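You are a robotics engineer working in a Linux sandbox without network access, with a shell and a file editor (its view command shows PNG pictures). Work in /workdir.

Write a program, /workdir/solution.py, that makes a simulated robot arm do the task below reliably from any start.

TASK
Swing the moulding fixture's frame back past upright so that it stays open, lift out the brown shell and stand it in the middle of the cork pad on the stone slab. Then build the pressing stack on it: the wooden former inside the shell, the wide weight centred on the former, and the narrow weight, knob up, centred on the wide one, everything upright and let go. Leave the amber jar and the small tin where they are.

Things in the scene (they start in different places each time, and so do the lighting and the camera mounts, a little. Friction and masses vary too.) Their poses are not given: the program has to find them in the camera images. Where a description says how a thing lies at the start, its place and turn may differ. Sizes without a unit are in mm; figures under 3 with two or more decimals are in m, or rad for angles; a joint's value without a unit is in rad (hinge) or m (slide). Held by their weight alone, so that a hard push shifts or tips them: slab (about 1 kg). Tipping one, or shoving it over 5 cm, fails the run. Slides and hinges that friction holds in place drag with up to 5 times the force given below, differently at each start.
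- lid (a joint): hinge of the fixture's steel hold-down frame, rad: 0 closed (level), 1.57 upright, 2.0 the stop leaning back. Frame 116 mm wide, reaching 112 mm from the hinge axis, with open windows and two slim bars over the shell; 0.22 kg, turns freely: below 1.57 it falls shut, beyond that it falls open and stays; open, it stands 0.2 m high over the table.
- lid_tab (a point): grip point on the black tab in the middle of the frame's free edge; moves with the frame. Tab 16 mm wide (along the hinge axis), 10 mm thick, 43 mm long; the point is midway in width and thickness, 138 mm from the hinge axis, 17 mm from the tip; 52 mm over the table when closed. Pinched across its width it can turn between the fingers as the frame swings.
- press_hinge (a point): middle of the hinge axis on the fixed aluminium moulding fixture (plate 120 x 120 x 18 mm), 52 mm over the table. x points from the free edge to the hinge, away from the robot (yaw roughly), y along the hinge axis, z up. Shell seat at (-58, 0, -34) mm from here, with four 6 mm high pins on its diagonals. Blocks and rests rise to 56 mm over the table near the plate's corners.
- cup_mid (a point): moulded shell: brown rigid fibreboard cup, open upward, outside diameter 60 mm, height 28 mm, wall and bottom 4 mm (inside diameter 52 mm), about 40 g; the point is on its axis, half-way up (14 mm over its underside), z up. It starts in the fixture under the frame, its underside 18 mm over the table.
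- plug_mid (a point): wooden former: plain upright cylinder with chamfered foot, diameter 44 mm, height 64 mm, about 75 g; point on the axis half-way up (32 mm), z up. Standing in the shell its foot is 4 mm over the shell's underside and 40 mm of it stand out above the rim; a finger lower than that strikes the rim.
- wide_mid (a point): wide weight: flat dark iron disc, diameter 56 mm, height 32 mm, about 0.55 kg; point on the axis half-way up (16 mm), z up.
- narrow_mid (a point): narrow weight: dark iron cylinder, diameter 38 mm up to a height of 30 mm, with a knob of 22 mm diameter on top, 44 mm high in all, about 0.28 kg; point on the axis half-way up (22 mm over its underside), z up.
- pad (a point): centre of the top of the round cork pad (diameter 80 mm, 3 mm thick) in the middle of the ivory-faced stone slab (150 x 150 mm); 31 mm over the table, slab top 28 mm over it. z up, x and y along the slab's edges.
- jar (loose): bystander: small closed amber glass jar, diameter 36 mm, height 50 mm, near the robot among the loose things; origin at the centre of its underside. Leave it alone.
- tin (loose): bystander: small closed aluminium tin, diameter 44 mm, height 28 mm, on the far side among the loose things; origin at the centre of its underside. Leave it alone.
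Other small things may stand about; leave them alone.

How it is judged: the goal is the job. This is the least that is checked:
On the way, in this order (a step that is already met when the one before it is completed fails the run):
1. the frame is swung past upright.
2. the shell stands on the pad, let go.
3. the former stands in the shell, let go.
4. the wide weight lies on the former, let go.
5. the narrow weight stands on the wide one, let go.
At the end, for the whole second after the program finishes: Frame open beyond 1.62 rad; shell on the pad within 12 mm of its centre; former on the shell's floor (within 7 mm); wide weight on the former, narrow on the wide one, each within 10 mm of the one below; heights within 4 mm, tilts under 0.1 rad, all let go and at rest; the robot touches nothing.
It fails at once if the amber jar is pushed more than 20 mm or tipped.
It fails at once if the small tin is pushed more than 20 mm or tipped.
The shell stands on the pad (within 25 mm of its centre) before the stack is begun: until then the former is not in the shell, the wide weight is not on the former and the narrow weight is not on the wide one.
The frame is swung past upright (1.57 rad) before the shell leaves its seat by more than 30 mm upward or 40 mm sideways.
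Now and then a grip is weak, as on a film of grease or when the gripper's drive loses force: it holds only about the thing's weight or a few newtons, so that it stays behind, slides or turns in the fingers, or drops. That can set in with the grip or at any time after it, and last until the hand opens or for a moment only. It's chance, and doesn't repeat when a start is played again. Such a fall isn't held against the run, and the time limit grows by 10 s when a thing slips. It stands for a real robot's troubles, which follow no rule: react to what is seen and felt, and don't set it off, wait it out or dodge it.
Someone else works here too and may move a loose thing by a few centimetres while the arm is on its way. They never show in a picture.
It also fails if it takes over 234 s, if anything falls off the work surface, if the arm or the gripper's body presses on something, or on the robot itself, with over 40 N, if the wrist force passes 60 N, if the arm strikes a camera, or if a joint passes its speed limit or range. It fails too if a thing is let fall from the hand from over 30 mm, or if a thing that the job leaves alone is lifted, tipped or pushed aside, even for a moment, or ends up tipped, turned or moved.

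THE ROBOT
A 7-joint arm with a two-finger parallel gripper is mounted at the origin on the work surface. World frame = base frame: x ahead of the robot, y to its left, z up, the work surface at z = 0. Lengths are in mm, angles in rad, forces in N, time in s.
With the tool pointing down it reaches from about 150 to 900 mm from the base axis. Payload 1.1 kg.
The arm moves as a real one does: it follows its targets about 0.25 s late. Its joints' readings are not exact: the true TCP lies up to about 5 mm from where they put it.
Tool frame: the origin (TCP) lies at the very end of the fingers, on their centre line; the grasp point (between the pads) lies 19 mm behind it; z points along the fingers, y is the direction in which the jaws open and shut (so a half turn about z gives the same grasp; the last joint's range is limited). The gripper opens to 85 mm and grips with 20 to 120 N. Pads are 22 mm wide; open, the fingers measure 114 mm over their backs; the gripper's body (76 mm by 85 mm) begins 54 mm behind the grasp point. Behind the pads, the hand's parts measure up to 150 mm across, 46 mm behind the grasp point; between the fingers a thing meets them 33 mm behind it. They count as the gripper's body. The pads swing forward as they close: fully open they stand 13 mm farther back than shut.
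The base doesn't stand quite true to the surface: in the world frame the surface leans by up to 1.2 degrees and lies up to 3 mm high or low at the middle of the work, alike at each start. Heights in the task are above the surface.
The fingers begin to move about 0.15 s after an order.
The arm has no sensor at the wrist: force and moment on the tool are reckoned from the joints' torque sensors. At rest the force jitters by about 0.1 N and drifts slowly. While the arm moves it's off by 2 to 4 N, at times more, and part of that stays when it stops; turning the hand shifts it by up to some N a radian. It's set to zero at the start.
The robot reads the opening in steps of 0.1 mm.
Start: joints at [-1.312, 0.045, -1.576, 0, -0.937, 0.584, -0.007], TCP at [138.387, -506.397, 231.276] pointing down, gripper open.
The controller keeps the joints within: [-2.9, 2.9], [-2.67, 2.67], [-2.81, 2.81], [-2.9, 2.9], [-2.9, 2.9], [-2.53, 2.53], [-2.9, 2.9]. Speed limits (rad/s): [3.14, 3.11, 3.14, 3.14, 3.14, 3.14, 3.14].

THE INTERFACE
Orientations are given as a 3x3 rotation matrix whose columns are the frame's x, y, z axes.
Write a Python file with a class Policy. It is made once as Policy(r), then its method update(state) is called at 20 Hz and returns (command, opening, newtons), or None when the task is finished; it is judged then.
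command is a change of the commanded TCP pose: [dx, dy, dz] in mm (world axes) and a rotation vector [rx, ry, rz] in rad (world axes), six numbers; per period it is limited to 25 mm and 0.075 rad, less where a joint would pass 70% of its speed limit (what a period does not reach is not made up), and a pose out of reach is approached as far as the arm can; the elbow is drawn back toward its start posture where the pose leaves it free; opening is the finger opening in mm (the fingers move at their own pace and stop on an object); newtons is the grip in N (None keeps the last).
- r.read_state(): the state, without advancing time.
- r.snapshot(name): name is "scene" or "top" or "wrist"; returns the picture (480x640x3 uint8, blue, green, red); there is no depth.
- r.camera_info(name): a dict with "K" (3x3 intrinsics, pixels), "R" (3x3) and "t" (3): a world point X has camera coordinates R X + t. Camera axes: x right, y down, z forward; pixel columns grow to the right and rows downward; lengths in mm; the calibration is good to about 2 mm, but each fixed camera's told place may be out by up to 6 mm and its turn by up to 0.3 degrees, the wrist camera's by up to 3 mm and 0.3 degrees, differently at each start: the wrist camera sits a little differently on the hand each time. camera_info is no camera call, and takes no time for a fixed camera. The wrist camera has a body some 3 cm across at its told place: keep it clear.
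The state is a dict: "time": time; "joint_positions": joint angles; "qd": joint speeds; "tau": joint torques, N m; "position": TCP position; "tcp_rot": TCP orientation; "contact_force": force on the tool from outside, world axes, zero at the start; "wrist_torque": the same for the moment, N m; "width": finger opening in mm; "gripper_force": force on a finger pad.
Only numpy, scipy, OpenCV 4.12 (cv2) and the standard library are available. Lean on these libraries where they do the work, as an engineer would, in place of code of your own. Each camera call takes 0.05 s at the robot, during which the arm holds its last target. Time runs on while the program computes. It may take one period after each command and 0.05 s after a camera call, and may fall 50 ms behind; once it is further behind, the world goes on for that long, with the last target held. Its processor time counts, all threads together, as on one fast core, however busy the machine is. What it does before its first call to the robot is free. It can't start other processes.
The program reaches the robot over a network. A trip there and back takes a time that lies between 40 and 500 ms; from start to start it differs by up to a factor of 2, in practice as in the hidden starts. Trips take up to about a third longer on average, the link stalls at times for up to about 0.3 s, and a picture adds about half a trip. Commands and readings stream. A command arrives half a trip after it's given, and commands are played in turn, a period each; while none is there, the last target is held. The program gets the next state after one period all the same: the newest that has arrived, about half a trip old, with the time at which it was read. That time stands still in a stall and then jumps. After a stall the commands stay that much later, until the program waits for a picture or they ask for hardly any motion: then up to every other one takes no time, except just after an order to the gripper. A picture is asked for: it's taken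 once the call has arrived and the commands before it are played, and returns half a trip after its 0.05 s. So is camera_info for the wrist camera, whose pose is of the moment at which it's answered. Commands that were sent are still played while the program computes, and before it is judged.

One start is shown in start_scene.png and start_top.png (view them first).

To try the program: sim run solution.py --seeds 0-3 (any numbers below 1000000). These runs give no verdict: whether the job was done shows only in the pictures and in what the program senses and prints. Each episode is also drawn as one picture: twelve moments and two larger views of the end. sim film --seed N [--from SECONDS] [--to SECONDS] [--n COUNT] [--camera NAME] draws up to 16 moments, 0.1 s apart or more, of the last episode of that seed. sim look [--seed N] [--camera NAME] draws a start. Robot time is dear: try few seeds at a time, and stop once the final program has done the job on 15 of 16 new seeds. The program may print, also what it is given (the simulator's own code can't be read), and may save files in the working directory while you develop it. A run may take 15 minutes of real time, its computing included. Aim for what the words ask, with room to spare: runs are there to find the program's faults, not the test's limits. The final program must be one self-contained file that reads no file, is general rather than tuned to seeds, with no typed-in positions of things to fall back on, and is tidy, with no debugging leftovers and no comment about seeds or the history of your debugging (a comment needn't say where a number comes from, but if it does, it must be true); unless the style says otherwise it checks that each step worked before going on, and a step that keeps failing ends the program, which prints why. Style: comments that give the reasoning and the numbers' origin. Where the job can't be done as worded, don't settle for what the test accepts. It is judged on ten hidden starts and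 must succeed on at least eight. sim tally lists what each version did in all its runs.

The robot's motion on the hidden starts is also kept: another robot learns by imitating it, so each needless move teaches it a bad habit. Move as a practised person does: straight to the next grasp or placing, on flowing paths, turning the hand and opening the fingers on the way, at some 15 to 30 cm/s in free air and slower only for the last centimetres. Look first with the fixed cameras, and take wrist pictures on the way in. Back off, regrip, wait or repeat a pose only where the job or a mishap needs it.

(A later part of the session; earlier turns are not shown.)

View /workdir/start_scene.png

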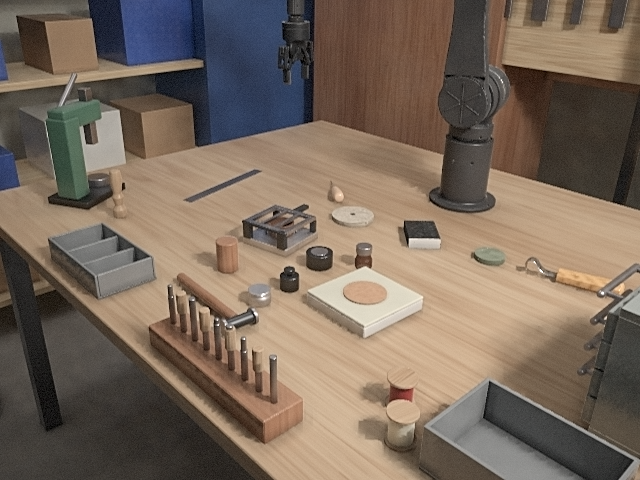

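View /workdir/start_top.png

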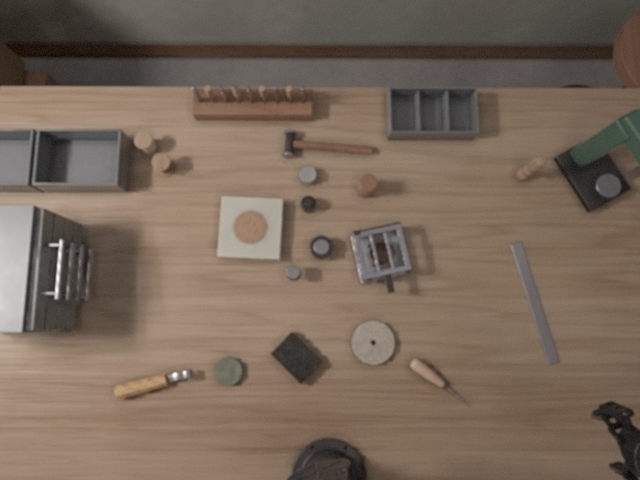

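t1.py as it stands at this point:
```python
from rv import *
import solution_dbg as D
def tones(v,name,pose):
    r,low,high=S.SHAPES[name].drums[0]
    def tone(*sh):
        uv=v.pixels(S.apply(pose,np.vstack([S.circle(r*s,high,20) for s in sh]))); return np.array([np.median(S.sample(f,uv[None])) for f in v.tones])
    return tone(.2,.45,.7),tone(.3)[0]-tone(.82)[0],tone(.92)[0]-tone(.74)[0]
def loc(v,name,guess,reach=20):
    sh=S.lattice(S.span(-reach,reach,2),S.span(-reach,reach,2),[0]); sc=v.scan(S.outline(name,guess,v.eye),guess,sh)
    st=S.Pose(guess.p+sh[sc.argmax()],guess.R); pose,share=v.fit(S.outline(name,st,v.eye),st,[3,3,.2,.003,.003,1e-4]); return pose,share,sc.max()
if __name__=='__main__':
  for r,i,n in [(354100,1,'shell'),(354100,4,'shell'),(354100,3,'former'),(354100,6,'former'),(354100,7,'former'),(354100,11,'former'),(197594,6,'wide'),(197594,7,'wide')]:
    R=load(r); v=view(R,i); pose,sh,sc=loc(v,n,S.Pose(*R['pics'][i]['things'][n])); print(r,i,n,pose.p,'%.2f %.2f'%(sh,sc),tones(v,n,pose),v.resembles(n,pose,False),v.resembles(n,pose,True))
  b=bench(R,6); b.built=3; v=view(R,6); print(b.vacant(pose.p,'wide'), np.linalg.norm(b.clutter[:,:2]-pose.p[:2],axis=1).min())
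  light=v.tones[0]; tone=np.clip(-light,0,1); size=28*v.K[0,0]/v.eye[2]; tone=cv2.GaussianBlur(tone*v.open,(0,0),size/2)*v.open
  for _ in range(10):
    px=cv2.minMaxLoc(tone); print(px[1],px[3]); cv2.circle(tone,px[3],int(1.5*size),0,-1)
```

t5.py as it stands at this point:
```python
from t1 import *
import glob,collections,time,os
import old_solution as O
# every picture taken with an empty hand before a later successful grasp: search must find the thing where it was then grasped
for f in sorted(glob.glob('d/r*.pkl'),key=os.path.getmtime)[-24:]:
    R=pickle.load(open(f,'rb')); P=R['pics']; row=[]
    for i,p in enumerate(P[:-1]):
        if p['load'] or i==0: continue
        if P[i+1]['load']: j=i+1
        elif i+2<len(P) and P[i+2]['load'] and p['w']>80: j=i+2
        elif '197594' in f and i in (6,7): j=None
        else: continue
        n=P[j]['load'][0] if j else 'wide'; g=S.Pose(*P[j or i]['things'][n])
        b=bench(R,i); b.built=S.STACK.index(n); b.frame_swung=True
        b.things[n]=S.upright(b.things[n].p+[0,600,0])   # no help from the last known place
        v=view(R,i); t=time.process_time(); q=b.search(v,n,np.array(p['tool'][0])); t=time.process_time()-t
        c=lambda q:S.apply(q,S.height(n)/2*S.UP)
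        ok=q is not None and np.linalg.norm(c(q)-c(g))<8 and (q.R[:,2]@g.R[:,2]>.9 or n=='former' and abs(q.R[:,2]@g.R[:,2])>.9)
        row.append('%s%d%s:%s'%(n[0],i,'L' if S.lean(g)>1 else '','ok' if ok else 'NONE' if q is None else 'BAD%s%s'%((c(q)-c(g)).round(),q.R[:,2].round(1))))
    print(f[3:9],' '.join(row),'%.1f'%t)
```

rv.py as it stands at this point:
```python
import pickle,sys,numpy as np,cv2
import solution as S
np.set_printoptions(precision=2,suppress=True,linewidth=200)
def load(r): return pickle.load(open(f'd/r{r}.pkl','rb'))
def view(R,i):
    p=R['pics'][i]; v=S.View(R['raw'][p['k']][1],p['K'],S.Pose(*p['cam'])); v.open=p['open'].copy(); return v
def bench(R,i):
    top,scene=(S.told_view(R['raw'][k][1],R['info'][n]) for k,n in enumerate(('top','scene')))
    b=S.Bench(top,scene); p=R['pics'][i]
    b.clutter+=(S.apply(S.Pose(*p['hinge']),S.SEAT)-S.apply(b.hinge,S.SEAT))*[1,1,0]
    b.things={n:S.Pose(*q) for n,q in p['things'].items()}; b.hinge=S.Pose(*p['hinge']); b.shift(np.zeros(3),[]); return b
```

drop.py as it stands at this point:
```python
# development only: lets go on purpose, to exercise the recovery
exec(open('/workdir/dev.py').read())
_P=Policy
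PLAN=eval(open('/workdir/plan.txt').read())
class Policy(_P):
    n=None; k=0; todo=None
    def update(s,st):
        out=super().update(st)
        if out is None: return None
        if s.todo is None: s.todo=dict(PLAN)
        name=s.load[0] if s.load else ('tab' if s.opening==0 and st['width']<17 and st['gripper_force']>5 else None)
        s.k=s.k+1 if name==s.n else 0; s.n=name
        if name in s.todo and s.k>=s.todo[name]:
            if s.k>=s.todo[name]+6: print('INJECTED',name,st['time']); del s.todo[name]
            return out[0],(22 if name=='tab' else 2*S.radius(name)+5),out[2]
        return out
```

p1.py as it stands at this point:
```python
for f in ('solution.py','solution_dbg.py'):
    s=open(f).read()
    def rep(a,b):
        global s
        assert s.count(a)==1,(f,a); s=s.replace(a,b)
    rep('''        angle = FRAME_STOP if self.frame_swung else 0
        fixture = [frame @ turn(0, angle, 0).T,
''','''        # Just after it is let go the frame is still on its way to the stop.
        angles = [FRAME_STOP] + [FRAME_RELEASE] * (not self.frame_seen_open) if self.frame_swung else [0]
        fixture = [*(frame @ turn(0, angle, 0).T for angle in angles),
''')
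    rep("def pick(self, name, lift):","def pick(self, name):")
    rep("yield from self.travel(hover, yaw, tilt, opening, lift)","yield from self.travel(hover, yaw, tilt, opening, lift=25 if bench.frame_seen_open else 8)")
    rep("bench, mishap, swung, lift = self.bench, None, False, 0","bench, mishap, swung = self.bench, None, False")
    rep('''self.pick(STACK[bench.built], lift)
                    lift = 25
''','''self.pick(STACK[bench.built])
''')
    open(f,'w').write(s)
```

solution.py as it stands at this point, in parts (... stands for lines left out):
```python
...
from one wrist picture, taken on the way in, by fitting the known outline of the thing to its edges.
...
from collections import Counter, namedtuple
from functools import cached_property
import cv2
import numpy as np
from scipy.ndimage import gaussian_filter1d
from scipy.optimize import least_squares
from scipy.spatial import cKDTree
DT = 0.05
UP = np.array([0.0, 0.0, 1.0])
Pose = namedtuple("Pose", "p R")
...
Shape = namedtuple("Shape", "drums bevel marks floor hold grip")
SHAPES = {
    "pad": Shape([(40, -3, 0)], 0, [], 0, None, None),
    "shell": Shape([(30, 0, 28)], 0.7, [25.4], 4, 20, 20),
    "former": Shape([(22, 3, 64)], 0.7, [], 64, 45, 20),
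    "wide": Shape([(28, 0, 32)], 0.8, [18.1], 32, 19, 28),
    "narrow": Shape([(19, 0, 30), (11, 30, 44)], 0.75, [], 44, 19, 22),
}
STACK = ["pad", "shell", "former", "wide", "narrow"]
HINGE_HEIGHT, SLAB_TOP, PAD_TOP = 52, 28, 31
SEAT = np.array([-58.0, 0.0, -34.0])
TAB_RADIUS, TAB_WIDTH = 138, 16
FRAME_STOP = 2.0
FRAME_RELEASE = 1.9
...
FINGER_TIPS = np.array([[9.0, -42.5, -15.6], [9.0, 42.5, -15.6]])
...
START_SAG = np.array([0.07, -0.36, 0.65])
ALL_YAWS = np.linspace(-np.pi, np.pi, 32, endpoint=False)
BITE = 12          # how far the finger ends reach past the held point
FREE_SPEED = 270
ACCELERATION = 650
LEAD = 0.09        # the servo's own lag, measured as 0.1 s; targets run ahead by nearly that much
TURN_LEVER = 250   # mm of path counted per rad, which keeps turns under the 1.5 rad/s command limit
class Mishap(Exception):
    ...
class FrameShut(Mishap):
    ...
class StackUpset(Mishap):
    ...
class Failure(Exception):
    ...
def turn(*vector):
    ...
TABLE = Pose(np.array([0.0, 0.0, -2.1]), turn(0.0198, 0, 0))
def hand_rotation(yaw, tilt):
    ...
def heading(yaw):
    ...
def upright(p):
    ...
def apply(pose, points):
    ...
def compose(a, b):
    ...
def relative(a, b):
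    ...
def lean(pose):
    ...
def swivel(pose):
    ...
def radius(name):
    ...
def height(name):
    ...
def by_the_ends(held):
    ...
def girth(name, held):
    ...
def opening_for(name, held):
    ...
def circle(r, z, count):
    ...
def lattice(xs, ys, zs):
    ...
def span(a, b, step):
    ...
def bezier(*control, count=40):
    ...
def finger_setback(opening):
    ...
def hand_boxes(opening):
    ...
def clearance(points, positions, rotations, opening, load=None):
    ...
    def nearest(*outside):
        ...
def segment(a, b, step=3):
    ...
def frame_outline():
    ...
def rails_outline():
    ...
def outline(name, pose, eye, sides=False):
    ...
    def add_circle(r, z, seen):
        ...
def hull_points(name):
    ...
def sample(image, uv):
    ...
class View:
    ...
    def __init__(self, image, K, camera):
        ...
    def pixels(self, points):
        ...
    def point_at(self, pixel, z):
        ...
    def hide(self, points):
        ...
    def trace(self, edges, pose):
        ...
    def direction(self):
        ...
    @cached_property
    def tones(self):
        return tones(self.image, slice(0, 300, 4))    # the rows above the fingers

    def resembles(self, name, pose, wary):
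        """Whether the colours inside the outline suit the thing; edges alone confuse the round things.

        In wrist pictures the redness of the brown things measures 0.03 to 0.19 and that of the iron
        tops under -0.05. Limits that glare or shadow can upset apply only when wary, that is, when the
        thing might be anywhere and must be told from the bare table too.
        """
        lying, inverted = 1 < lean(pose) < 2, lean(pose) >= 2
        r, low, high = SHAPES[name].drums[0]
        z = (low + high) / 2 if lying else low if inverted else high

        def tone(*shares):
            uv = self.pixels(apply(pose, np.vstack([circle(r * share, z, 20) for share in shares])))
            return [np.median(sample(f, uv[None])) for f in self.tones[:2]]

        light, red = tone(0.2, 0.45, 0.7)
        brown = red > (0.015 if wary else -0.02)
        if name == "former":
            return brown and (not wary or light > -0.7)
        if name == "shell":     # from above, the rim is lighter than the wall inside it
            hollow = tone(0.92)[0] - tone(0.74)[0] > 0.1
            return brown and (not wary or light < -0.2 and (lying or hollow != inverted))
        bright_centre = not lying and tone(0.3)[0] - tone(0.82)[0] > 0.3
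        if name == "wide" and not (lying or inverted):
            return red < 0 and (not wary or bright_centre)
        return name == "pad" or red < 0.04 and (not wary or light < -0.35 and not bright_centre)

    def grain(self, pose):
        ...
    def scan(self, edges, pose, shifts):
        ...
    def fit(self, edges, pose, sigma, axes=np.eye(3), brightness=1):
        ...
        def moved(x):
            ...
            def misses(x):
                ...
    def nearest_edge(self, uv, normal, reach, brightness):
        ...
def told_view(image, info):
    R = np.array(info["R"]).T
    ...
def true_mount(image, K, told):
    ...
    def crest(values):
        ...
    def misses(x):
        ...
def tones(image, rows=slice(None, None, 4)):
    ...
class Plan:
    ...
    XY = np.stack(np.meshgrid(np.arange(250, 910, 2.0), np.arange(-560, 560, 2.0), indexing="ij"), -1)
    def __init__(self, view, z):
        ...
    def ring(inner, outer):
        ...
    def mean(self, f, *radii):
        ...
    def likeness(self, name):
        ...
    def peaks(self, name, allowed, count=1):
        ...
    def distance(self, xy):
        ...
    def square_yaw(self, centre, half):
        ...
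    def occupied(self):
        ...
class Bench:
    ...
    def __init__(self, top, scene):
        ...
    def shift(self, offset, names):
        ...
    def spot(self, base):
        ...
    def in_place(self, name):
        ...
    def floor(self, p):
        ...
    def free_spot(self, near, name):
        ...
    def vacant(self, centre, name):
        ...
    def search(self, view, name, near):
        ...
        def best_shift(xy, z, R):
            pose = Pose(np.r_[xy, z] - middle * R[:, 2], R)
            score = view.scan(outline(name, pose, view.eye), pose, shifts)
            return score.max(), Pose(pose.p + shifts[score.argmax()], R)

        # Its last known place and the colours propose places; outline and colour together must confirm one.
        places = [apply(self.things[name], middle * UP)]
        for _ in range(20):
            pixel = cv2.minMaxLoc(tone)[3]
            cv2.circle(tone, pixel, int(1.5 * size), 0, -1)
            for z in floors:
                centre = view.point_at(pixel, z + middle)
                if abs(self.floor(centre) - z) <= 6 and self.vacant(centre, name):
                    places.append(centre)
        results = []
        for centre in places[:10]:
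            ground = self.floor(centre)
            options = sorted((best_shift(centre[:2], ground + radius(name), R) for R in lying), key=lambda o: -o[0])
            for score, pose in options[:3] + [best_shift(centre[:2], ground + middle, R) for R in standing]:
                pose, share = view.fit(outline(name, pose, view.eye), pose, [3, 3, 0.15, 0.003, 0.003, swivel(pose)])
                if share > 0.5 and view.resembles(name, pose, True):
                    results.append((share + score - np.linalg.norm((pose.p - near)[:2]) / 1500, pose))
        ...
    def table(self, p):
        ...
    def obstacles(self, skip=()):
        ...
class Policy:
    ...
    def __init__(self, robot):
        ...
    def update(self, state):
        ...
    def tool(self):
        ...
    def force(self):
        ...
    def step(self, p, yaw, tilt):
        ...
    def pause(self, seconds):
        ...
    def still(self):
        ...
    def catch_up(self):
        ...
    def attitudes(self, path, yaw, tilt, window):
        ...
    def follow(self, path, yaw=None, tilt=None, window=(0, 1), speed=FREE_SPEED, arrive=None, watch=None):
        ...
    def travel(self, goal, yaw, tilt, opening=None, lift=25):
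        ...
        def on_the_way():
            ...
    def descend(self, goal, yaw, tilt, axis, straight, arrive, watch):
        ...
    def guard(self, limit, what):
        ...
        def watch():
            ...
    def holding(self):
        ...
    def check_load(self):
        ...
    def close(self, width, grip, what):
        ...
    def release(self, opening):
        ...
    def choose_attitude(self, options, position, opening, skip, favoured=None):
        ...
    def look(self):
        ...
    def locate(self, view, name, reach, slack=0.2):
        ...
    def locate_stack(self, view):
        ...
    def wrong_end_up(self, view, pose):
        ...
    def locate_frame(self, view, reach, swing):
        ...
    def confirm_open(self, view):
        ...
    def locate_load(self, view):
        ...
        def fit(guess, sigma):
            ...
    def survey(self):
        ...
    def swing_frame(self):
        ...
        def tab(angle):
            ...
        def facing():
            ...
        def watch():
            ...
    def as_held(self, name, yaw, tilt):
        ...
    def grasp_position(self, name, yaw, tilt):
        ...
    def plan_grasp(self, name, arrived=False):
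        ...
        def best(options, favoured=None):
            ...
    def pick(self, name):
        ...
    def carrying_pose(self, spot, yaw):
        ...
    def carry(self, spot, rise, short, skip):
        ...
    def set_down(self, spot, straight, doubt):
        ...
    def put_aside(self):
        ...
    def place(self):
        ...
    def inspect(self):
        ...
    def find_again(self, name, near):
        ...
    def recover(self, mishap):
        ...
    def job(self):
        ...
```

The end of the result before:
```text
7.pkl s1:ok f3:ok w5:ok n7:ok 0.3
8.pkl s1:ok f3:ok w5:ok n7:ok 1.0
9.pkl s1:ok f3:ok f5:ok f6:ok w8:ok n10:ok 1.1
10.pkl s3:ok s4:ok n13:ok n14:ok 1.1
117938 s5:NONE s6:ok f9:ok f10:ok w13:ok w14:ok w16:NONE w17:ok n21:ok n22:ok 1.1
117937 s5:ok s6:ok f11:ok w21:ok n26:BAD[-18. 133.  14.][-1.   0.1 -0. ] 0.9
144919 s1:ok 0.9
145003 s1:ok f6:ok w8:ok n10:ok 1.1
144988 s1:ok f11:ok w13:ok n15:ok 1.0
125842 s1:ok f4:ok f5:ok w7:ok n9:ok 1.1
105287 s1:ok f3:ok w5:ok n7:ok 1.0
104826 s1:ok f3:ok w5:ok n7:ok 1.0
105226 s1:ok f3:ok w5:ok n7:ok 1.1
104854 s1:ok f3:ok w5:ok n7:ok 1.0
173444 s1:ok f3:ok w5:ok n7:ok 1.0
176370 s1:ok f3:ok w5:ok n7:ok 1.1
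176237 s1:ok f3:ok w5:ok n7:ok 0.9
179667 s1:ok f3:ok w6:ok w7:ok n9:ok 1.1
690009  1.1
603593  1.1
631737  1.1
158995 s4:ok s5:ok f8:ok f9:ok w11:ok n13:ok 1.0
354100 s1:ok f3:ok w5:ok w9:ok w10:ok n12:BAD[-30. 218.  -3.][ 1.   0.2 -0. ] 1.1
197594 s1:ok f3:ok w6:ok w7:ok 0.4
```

```bash
cd /workdir && cat > t6.py <<'E'
from t1 import *
import solution_dbg as D
I=[]
for r,i,n in [(117937,26,'narrow'),(354100,12,'narrow'),(117938,5,'shell'),(117938,16,'wide')]:
    R=load(r); p=R['pics'][i]; b=bench(R,i); b.built=S.STACK.index(n); b.frame_swung=True; b.things[n]=S.upright(b.things[n].p+[0,600,0])
    v=view(R,i); print(r); q=D.Bench.search(b,v,n,np.array(p['tool'][0])); im=v.image.copy(); im[v.open==0]=im[v.open==0]//2+np.uint8([60,0,0])
    if q:
        uv,_,seen=v.trace(S.outline(n,q,v.eye),q); print(seen.mean())
        for u in uv[seen]: cv2.circle(im,tuple(u.round().astype(int).tolist()),1,(0,255,0),-1)
    I.append(im)
cv2.imwrite('w.png',np.vstack([np.hstack(I[:2]),np.hstack(I[2:])]))
E
python3 t6.py
```

View /workdir/w.png

```text
117937
DBG search narrow 1.36 [615.  73.  36.] [-0.99  0.12 -0.  ]
DBG search narrow 1.3 [611. -58.   0.] [-0.  0.  1.]
DBG search narrow 1.1 [572.  89.  36.] [ 0.99 -0.11  0.  ]
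DBG search narrow 0.81 [617.  93.  36.] [-0.99  0.15 -0.  ]
0.2642857142857143
354100
DBG search narrow 1.15 [418. 202.  19.] [ 0.97  0.24 -0.  ]
DBG search narrow 1.09 [469. -11.   0.] [-0.  0.  1.]
DBG search narrow 1.08 [469. -11.   0.] [-0.  0.  1.]
DBG search narrow 1.05 [420. 197.  19.] [ 0.97  0.24 -0.  ]
0.2603550295857988
117938
117938
```

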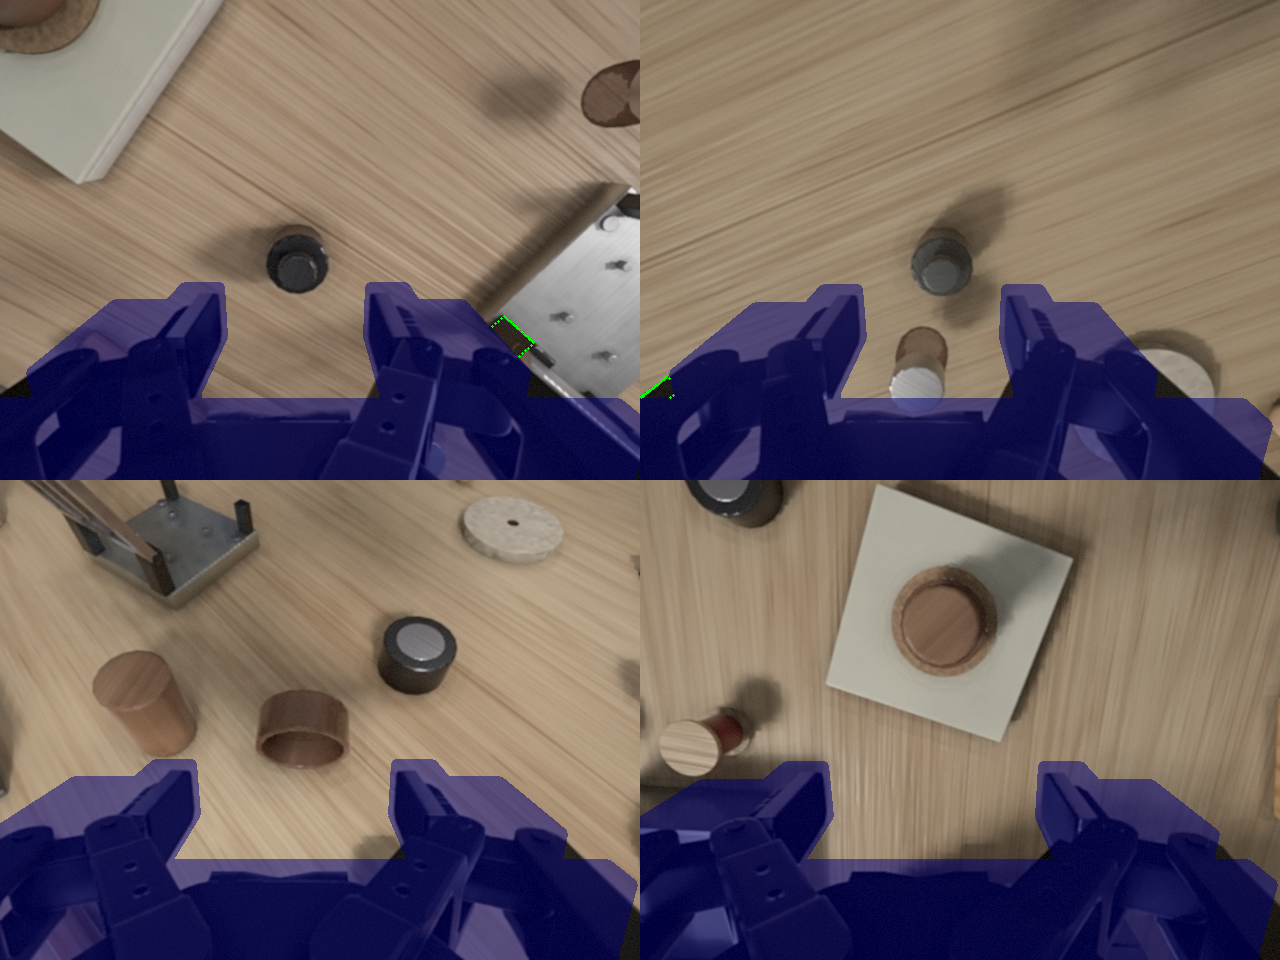

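```bash
cd /workdir && cat > p3.py <<'E'
for f in ('solution.py','solution_dbg.py'):
    s=open(f).read()
    def rep(a,b):
        global s
        assert s.count(a)==1,(f,a); s=s.replace(a,b)
    rep('''                if share > 0.5 and view.resembles(name, pose, True):
''','''                in_sight = view.trace(outline(name, pose, view.eye), pose)[2].mean()    # a fragment fits anything
                if share > 0.5 and in_sight > 0.7 and view.resembles(name, pose, True):
''')
    open(f,'w').write(s)
E
python3 p3.py; python3 t5.py | grep -E "BAD|NONE"; cat > t7.py <<'E'
from t1 import *
R=load(117938); i=5; p=R['pics'][i]; v=view(R,i); g=S.Pose(*p['things']['shell']); print(g)
b=bench(R,i); b.built=1
e=S.outline('shell',g,v.eye); sh=S.lattice(S.span(-20,20,2),S.span(-20,20,2),[0]); sc=v.scan(e,g,sh); q,share=v.fit(e,S.Pose(g.p+sh[sc.argmax()],g.R),[3,3,.15,.003,.003,.1]); print(q,share,sc.max(),v.resembles('shell',q,True),b.vacant(S.apply(q,14*S.UP),'shell'))
E
python3 t7.py
```

```text
117938 s5:NONE s6:ok f9:ok f10:ok w13:ok w14:ok w16:NONE w17:ok n21:ok n22:ok 1.0
Pose(p=array([630.88, -60.62,  29.08]), R=array([[ 0.75,  0.11,  0.65],
       [-0.64, -0.1 ,  0.76],
       [ 0.15, -0.99,  0.  ]]))
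Pose(p=array([634.3 , -54.19,  28.98]), R=array([[ 0.73,  0.11,  0.67],
       [-0.66, -0.1 ,  0.74],
       [ 0.15, -0.99, -0.  ]])) 0.5159235668789809 0.4986170386053195 True True
```

```bash
cd /workdir && cat > t8.py <<'E'
from rv import *
import glob,os
for r in (354100,197594,176370,176237,173444):
    R=load(r); b=bench(R,1); b.frame_swung=True
    P=S.Policy.__new__(S.Policy); P.bench=b; P.load=None; P.opening=45; P.tilt=0
    P.yaw=np.arctan2(b.hinge.R[1,0],b.hinge.R[0,0]); P.R=S.hand_rotation(P.yaw,0)
    P.p=S.apply(b.hinge,[-138*np.cos(1.9),0,138*np.sin(1.9)])-12*S.UP
    g=P.pick('shell'); pts=[]
    P.look=lambda:(_ for _ in ()).throw(KeyError())
    try:
        for c in g: pts.append((P.p,P.R,P.opening))
    except KeyError: pass
    fr=np.vstack([S.lattice(S.span(-112,0,3),S.span(-58,58,3),[-4,4]),S.lattice(S.span(-155,-112,3),[-8,8],[-5,5])])
    out=[min(S.clearance(S.apply(b.hinge,fr@S.turn(0,a,0).T),p[None],Q[None],o)[0] for p,Q,o in pts) for a in (1.85,1.9,2.0)]
    print(r,len(pts),'tilt %.1f'%P.tilt,np.round(out,1),'rise',round(max(p[2] for p,_,_ in pts)-pts[0][0][2]))
E
python3 t8.py
```

```text
354100 25 tilt 0.2 [14.5 14.5 14.5] rise 18
197594 25 tilt 0.2 [14.3 14.4 14.5] rise 18
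176370 25 tilt 0.2 [14.5 14.5 14.5] rise 18
176237 25 tilt 0.2 [14.5 14.5 14.5] rise 18
173444 25 tilt 0.2 [14.5 14.5 14.5] rise 18
```

```bash
cd /workdir && python3 -m pyflakes solution.py; awk 'length>120' solution.py; sim run solution.py --seeds 100,102,105,106 2>&1 | tail -30; sim run drop.py --seeds 107 2>&1 | grep -v DBG
```

```text
seed 100: ran (51.73 s, 0.47 s of it while the program computed)
  peaks (forces smoothed over 0.04 s; joint_speed as a share of its limit): {'wrist_N': 15.19, 'joint_speed': 0.3}
  printed:
    The stack stands; mm off centre, from the shell up: [0.9 1.5 1.2 1.1]
seed 102: ran (44.11 s, 0.53 s of it while the program computed)
  peaks (forces smoothed over 0.04 s; joint_speed as a share of its limit): {'wrist_N': 15.9, 'joint_speed': 0.29}; upsets: ['slab was moved 26 mm at 15.1 s']
  printed:
    The stack stands; mm off centre, from the shell up: [0.6 0.7 0.5 0.6]
seed 105: ran (49.57 s, 0.57 s of it while the program computed)
  peaks (forces smoothed over 0.04 s; joint_speed as a share of its limit): {'wrist_N': 14.52, 'joint_speed': 0.34}; upsets: ['slab was moved 29 mm at 16.9 s']
  printed:
    The stack stands; mm off centre, from the shell up: [0.9 1.  1.1 0.9]
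seed 106: ran (48.18 s, 0.62 s of it while the program computed)
  peaks (forces smoothed over 0.04 s; joint_speed as a share of its limit): {'wrist_N': 16.59, 'joint_speed': 0.3}
  printed:
    The stack stands; mm off centre, from the shell up: [1.4 0.9 0.7 0.7]
seed 100 drawn, picture: /workdir/pics/film_63_100.png
seed 102 drawn, picture: /workdir/pics/film_63_102.png
seed 105 drawn, picture: /workdir/pics/film_63_105.png
seed 106 drawn, picture: /workdir/pics/film_63_106.png
4 run
seed 107: ran (49.91 s, 1.47 s of it while the program computed)
  peaks (forces smoothed over 0.04 s; joint_speed as a share of its limit): {'wrist_N': 18.52, 'joint_speed': 0.29}
  printed:
    rec /workdir/d/r549319.pkl
    INJECTED wide 28.6167
    29.1 s: the wide slipped out of the fingers
    The stack stands; mm off centre, from the shell up: [0.8 0.6 0.7 0.8]
    cpu>0.1: [0.3, 0.11, 1.02]
seed 107 drawn, picture: /workdir/pics/film_64_107.png
1 run
```

```bash
cd /workdir && md5sum solution.py; sim run solution.py --seeds 200-207 2>&1 | tail -60
```

```text
88b6660093785c806aeb8a53bb5d1839  solution.py
seed 200: ran (55.81 s, 1.55 s of it while the program computed)
  peaks (forces smoothed over 0.04 s; joint_speed as a share of its limit): {'wrist_N': 17.66, 'joint_speed': 0.3}
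  printed:
    32.8 s: the wide slipped out of the fingers
    The stack stands; mm off centre, from the shell up: [1.1 1.  0.4 0.9]
seed 201: ran (48.58 s, 0.65 s of it while the program computed)
  peaks (forces smoothed over 0.04 s; joint_speed as a share of its limit): {'wrist_N': 15.17, 'joint_speed': 0.29}
  printed:
    The stack stands; mm off centre, from the shell up: [1.7 0.9 1.  0.8]
seed 202: ran (54.98 s, 1.44 s of it while the program computed)
  peaks (forces smoothed over 0.04 s; joint_speed as a share of its limit): {'wrist_N': 17.99, 'joint_speed': 0.33}
  printed:
    13.6 s: the shell slipped out of the fingers
    The stack stands; mm off centre, from the shell up: [0.8 1.2 1.3 1.1]
seed 203: ran (45.33 s, 0.51 s of it while the program computed)
  peaks (forces smoothed over 0.04 s; joint_speed as a share of its limit): {'wrist_N': 15.61, 'joint_speed': 0.26}; upsets: ['slab was moved 23 mm at 14.5 s']
  printed:
    The stack stands; mm off centre, from the shell up: [0.9 0.7 0.9 1.3]
seed 204: ran (47.54 s, 0.62 s of it while the program computed)
  peaks (forces smoothed over 0.04 s; joint_speed as a share of its limit): {'wrist_N': 17.42, 'joint_speed': 0.32}
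  printed:
    The stack stands; mm off centre, from the shell up: [0.9 0.9 0.9 0.9]
seed 205: ran (47.05 s, 0.6 s of it while the program computed)
  peaks (forces smoothed over 0.04 s; joint_speed as a share of its limit): {'wrist_N': 16.23, 'joint_speed': 0.32}; upsets: ['slab was moved 21 mm at 15.6 s']
  printed:
    The stack stands; mm off centre, from the shell up: [1.4 1.  1.  1. ]
seed 206: ran (53.81 s, 1.38 s of it while the program computed)
  peaks (forces smoothed over 0.04 s; joint_speed as a share of its limit): {'wrist_N': 16.56, 'joint_speed': 0.35}; upsets: ['slab was moved 22 mm at 15.7 s']
  printed:
    30.5 s: the wide slipped out of the fingers
    The stack stands; mm off centre, from the shell up: [0.6 0.8 1.  1.1]
seed 207: ran (49.96 s, 0.52 s of it while the program computed)
  peaks (forces smoothed over 0.04 s; joint_speed as a share of its limit): {'wrist_N': 17.51, 'joint_speed': 0.28}; upsets: ['slab was moved 16 mm at 16.0 s']
  printed:
    The stack stands; mm off centre, from the shell up: [0.9 0.9 0.9 1.1]
seed 200 drawn, picture: /workdir/pics/film_72_200.png
seed 201 drawn, picture: /workdir/pics/film_72_201.png
seed 202 drawn, picture: /workdir/pics/film_72_202.png
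seed 203 drawn, picture: /workdir/pics/film_72_203.png
seed 204 drawn, picture: /workdir/pics/film_72_204.png
seed 205 drawn, picture: /workdir/pics/film_72_205.png
seed 206 drawn, picture: /workdir/pics/film_72_206.png
seed 207 drawn, picture: /workdir/pics/film_72_207.png
8 run
```

```bash
cd /workdir && sim run solution.py --seeds 208-215 2>&1 | tail -60
```

```text
seed 208: ran (49.36 s, 0.61 s of it while the program computed)
  peaks (forces smoothed over 0.04 s; joint_speed as a share of its limit): {'wrist_N': 17.1, 'joint_speed': 0.35}
  printed:
    The stack stands; mm off centre, from the shell up: [0.6 0.4 0.4 0.5]
seed 209: ran (48.79 s, 0.68 s of it while the program computed)
  peaks (forces smoothed over 0.04 s; joint_speed as a share of its limit): {'wrist_N': 14.84, 'joint_speed': 0.34}
  printed:
    The stack stands; mm off centre, from the shell up: [1.7 0.8 0.8 0.9]
seed 210: ran (44.99 s, 0.6 s of it while the program computed)
  peaks (forces smoothed over 0.04 s; joint_speed as a share of its limit): {'wrist_N': 14.61, 'joint_speed': 0.23}; upsets: ['slab was moved 23 mm at 13.8 s']
  printed:
    The stack stands; mm off centre, from the shell up: [1.4 1.  1.5 1.7]
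seed 211: ran (47.48 s, 0.66 s of it while the program computed)
  peaks (forces smoothed over 0.04 s; joint_speed as a share of its limit): {'wrist_N': 16.8, 'joint_speed': 0.33}; upsets: ['slab was moved 22 mm at 16.1 s']
  printed:
    The stack stands; mm off centre, from the shell up: [0.7 0.4 0.4 0.8]
seed 212: ran (46.44 s, 0.6 s of it while the program computed)
  peaks (forces smoothed over 0.04 s; joint_speed as a share of its limit): {'wrist_N': 12.72, 'joint_speed': 0.28}
  printed:
    The stack stands; mm off centre, from the shell up: [1.6 0.9 0.9 0.6]
seed 213: ran (49.54 s, 0.42 s of it while the program computed)
  peaks (forces smoothed over 0.04 s; joint_speed as a share of its limit): {'wrist_N': 16.29, 'joint_speed': 0.27}
  printed:
    The stack stands; mm off centre, from the shell up: [1.5 0.9 1.2 1.1]
seed 214: ran (47.48 s, 0.65 s of it while the program computed)
  peaks (forces smoothed over 0.04 s; joint_speed as a share of its limit): {'wrist_N': 15.22, 'joint_speed': 0.32}; upsets: ['slab was moved 24 mm at 16.1 s']
  printed:
    The stack stands; mm off centre, from the shell up: [0.9 0.2 0.4 0.6]
seed 215: ran (49.67 s, 0.63 s of it while the program computed)
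  peaks (forces smoothed over 0.04 s; joint_speed as a share of its limit): {'wrist_N': 16.22, 'joint_speed': 0.33}; upsets: ['slab was moved 25 mm at 15.9 s']
  printed:
    The stack stands; mm off centre, from the shell up: [0.7 0.8 0.9 1.1]
seed 208 drawn, picture: /workdir/pics/film_80_208.png
seed 209 drawn, picture: /workdir/pics/film_80_209.png
seed 210 drawn, picture: /workdir/pics/film_80_210.png
seed 211 drawn, picture: /workdir/pics/film_80_211.png
seed 212 drawn, picture: /workdir/pics/film_80_212.png
seed 213 drawn, picture: /workdir/pics/film_80_213.png
seed 214 drawn, picture: /workdir/pics/film_80_214.png
seed 215 drawn, picture: /workdir/pics/film_80_215.png
8 run
```

```bash
cd /workdir && python3 - <<'E'
import cv2,glob,numpy as np
I=[]
for s in range(200,216):
    im=cv2.imread(glob.glob(f'pics/film_*_{s}.png')[0])
    a=cv2.resize(im[480:650,930:1180],(400,272),interpolation=cv2.INTER_CUBIC); cv2.putText(a,str(s),(5,22),0,.7,(0,255,255),2); I.append(a)
cv2.imwrite('w.png',np.vstack([np.hstack(I[i:i+4]) for i in range(0,16,4)]))
I=[cv2.imread(glob.glob(f'pics/film_*_{s}.png')[0])[800:1025,170:420] for s in range(200,216)]
cv2.imwrite('w2.png',np.vstack([np.hstack(I[i:i+4]) for i in range(0,16,4)]))
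E
sim film --seed 200 --from 31.5 --to 39 --n 8; sim film --seed 202 --from 12.5 --to 20 --n 8; sim film --seed 206 --from 29.3 --to 36.5 --n 8
python3 - <<'E'
import cv2,glob,os,numpy as np
I=[cv2.imread(max(glob.glob(f'/workdir/pics/part_*_{s}.png'),key=os.path.getmtime)) for s in (200,202,206)]
cv2.imwrite('/workdir/w3.png',np.vstack(I))
E
md5sum solution.py; sim tally | tail -25
```

View /workdir/w.png

View /workdir/w2.png

View /workdir/w3.png

```text
picture: /workdir/pics/part_5_200.png
picture: /workdir/pics/part_6_202.png
picture: /workdir/pics/part_7_206.png
88b6660093785c806aeb8a53bb5d1839  solution.py
version 1, probe.py: 12 runs, on seeds 0-11; peak wrist force 0 N, highest fall 0 mm, largest shift of a thing to be left alone 0 mm
version 2, probe2.py: 1 runs, on seeds 0; peak wrist force 29 N, highest fall 0 mm, largest shift of a thing to be left alone 0 mm
version 3, dev.py: 4 runs, on seeds 0-2; peak wrist force 29 N, highest fall 0 mm, largest shift of a thing to be left alone 0 mm
version 4, cal.py: 2 runs, on seeds 0-1; peak wrist force 15 N, highest fall 0 mm, largest shift of a thing to be left alone 0 mm
version 5, dev.py: 4 runs, on seeds 1-4; peak wrist force 23 N, highest fall 0 mm, largest shift of a thing to be left alone 0 mm
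version 6, drop.py: 2 runs, on seeds 5-6; peak wrist force 16 N, highest fall 0 mm, largest shift of a thing to be left alone 0 mm
version 7, drop.py: 15 runs, on seeds 5-9,20-21,107; peak wrist force 66 N, highest fall 85 mm, largest shift of a thing to be left alone 6 mm
version 8, dev.py: 8 runs, on seeds 10-17; peak wrist force 23 N, highest fall 0 mm, largest shift of a thing to be left alone 0 mm
version 9, shut.py: 3 runs, on seeds 20-22; peak wrist force 13 N, highest fall 0 mm, largest shift of a thing to be left alone 0 mm
version 10, solution.py: 8 runs, on seeds 100-107; peak wrist force 64 N, highest fall 0 mm, largest shift of a thing to be left alone 0 mm
version 11, dev.py: 1 runs, on seeds 100; peak wrist force 18 N, highest fall 0 mm, largest shift of a thing to be left alone 0 mm
version 12, solution.py as it stands: 20 runs, on seeds 100,102,105-106,200-215; peak wrist force 18 N, highest fall 0 mm, largest shift of a thing to be left alone 0 mm
```

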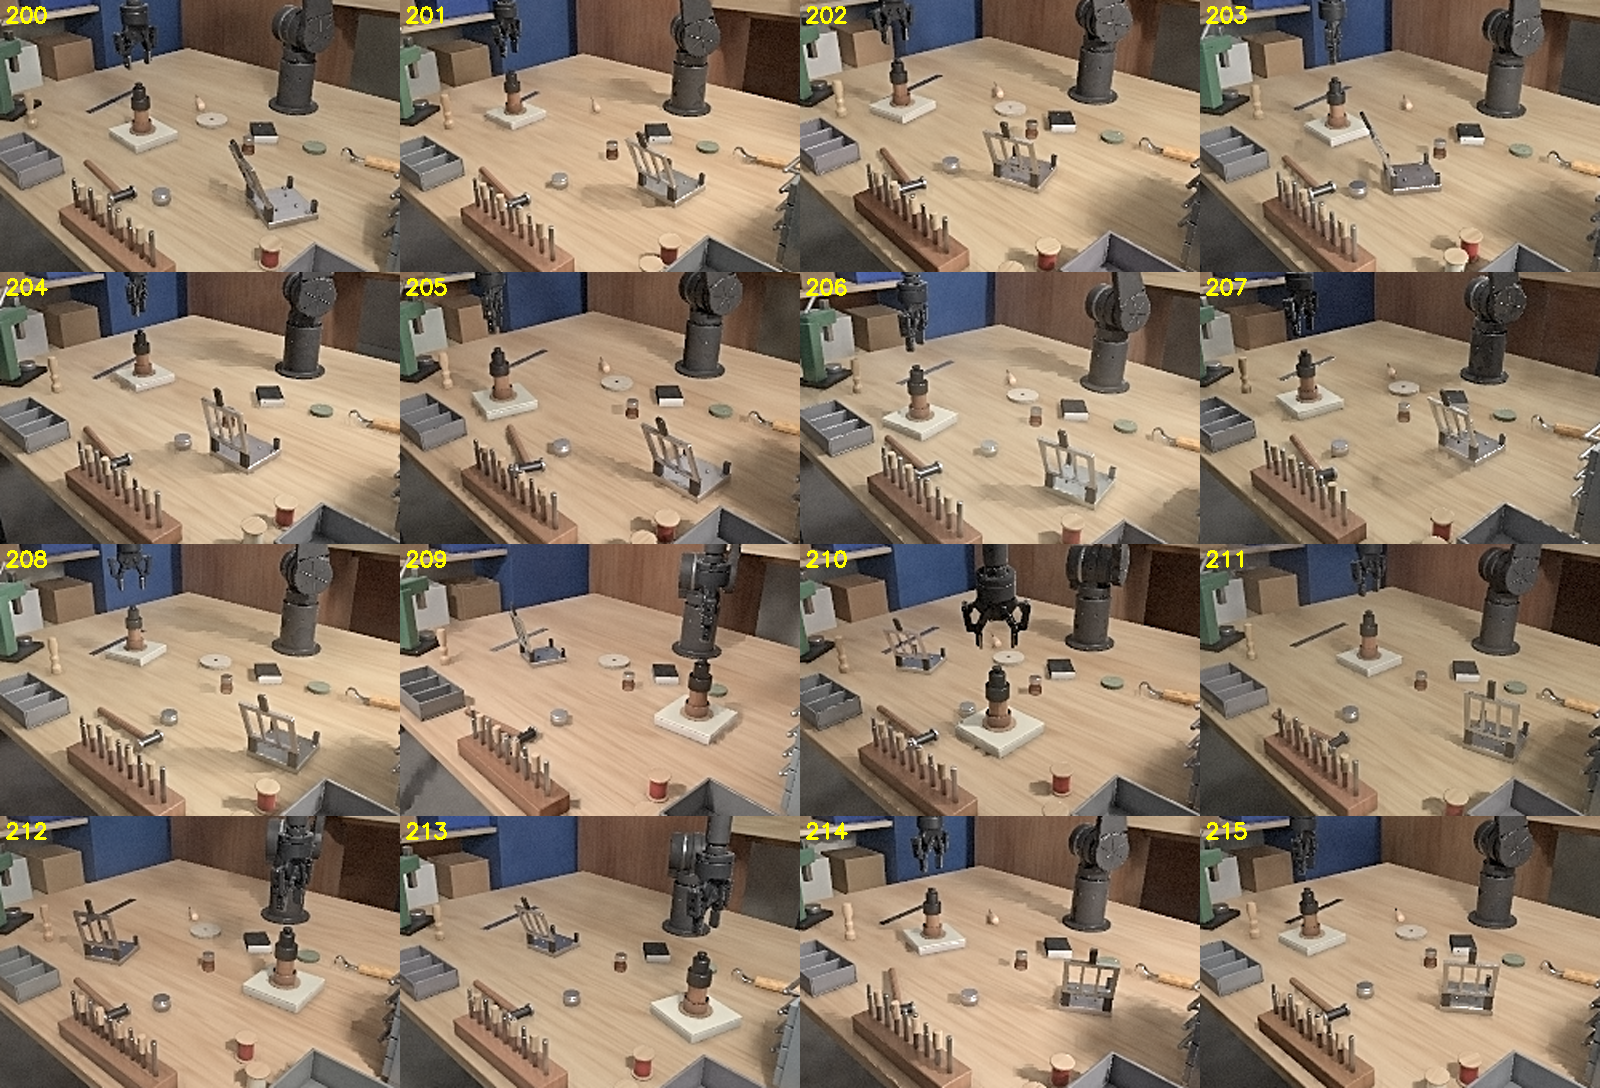

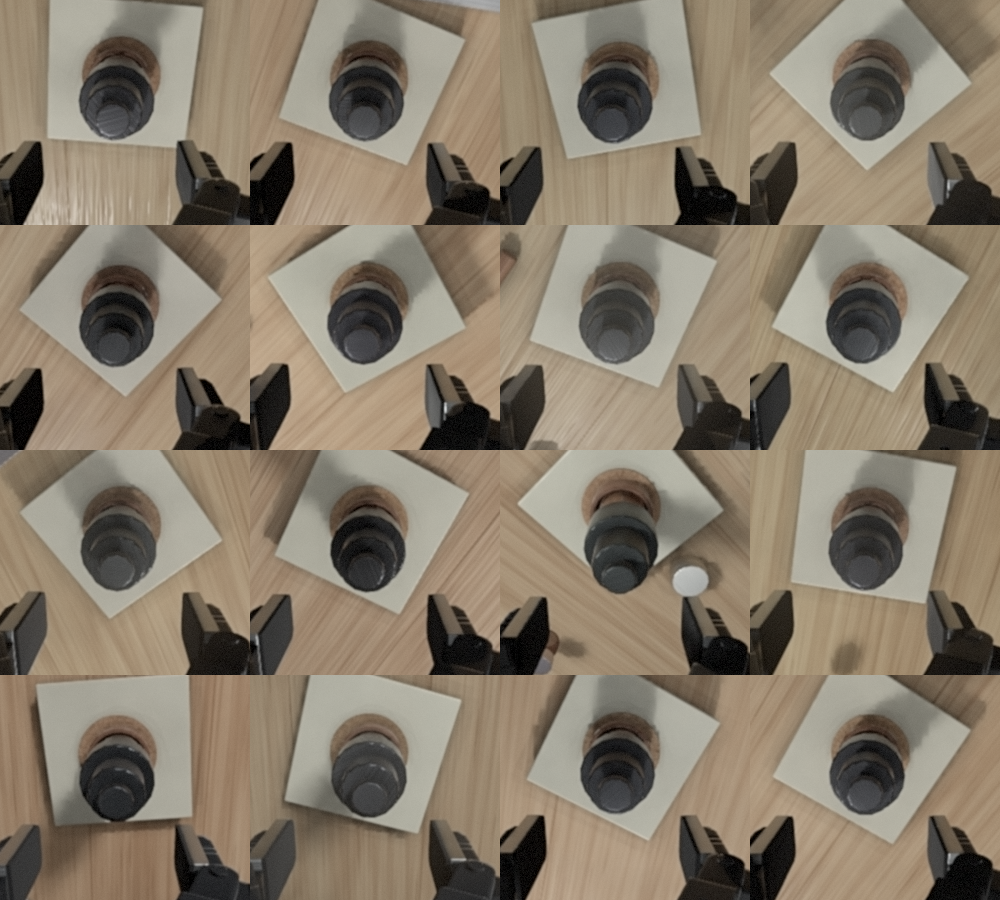

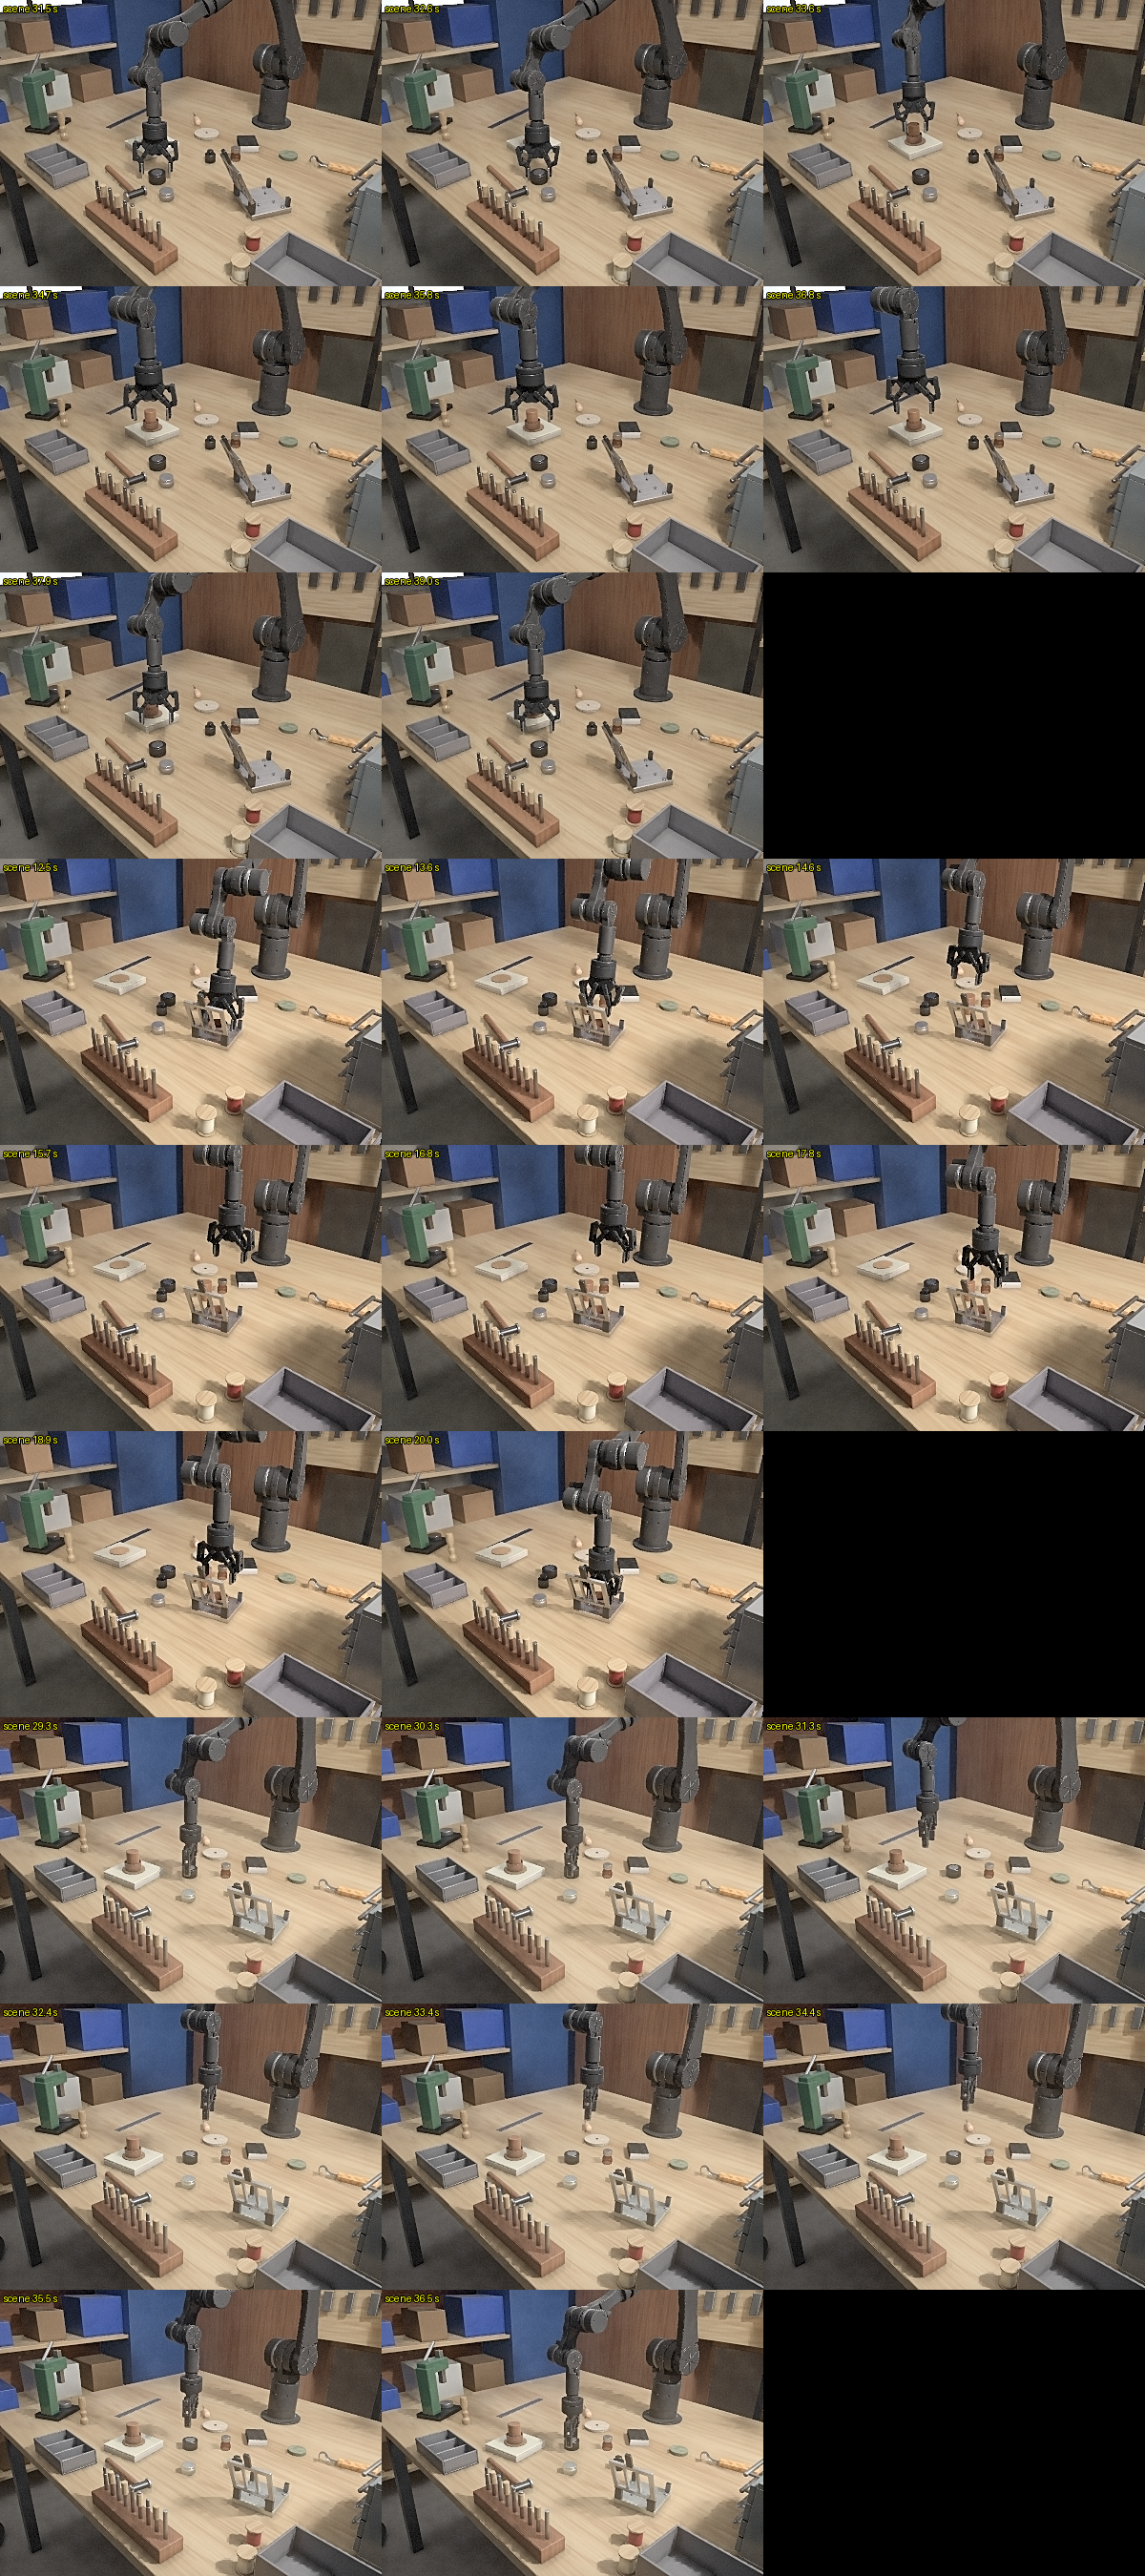

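```bash
cd /workdir && cp solution.py tested.py && sed -i 's/brown things measures 0.03 to 0.19 and/brown things measures 0.04 to 0.19 and/' solution.py && diff tested.py solution.py; python3 -m pyflakes solution.py && python3 -c "import solution; print(solution.Policy)"; grep -n -i "open(\|dbg\|seed" solution.py | grep -v confirm_open
```

```text
307c307
<         In wrist pictures the redness of the brown things measures 0.03 to 0.19 and that of the iron
---
>         In wrist pictures the redness of the brown things measures 0.04 to 0.19 and that of the iron
<class 'solution.Policy'>
```

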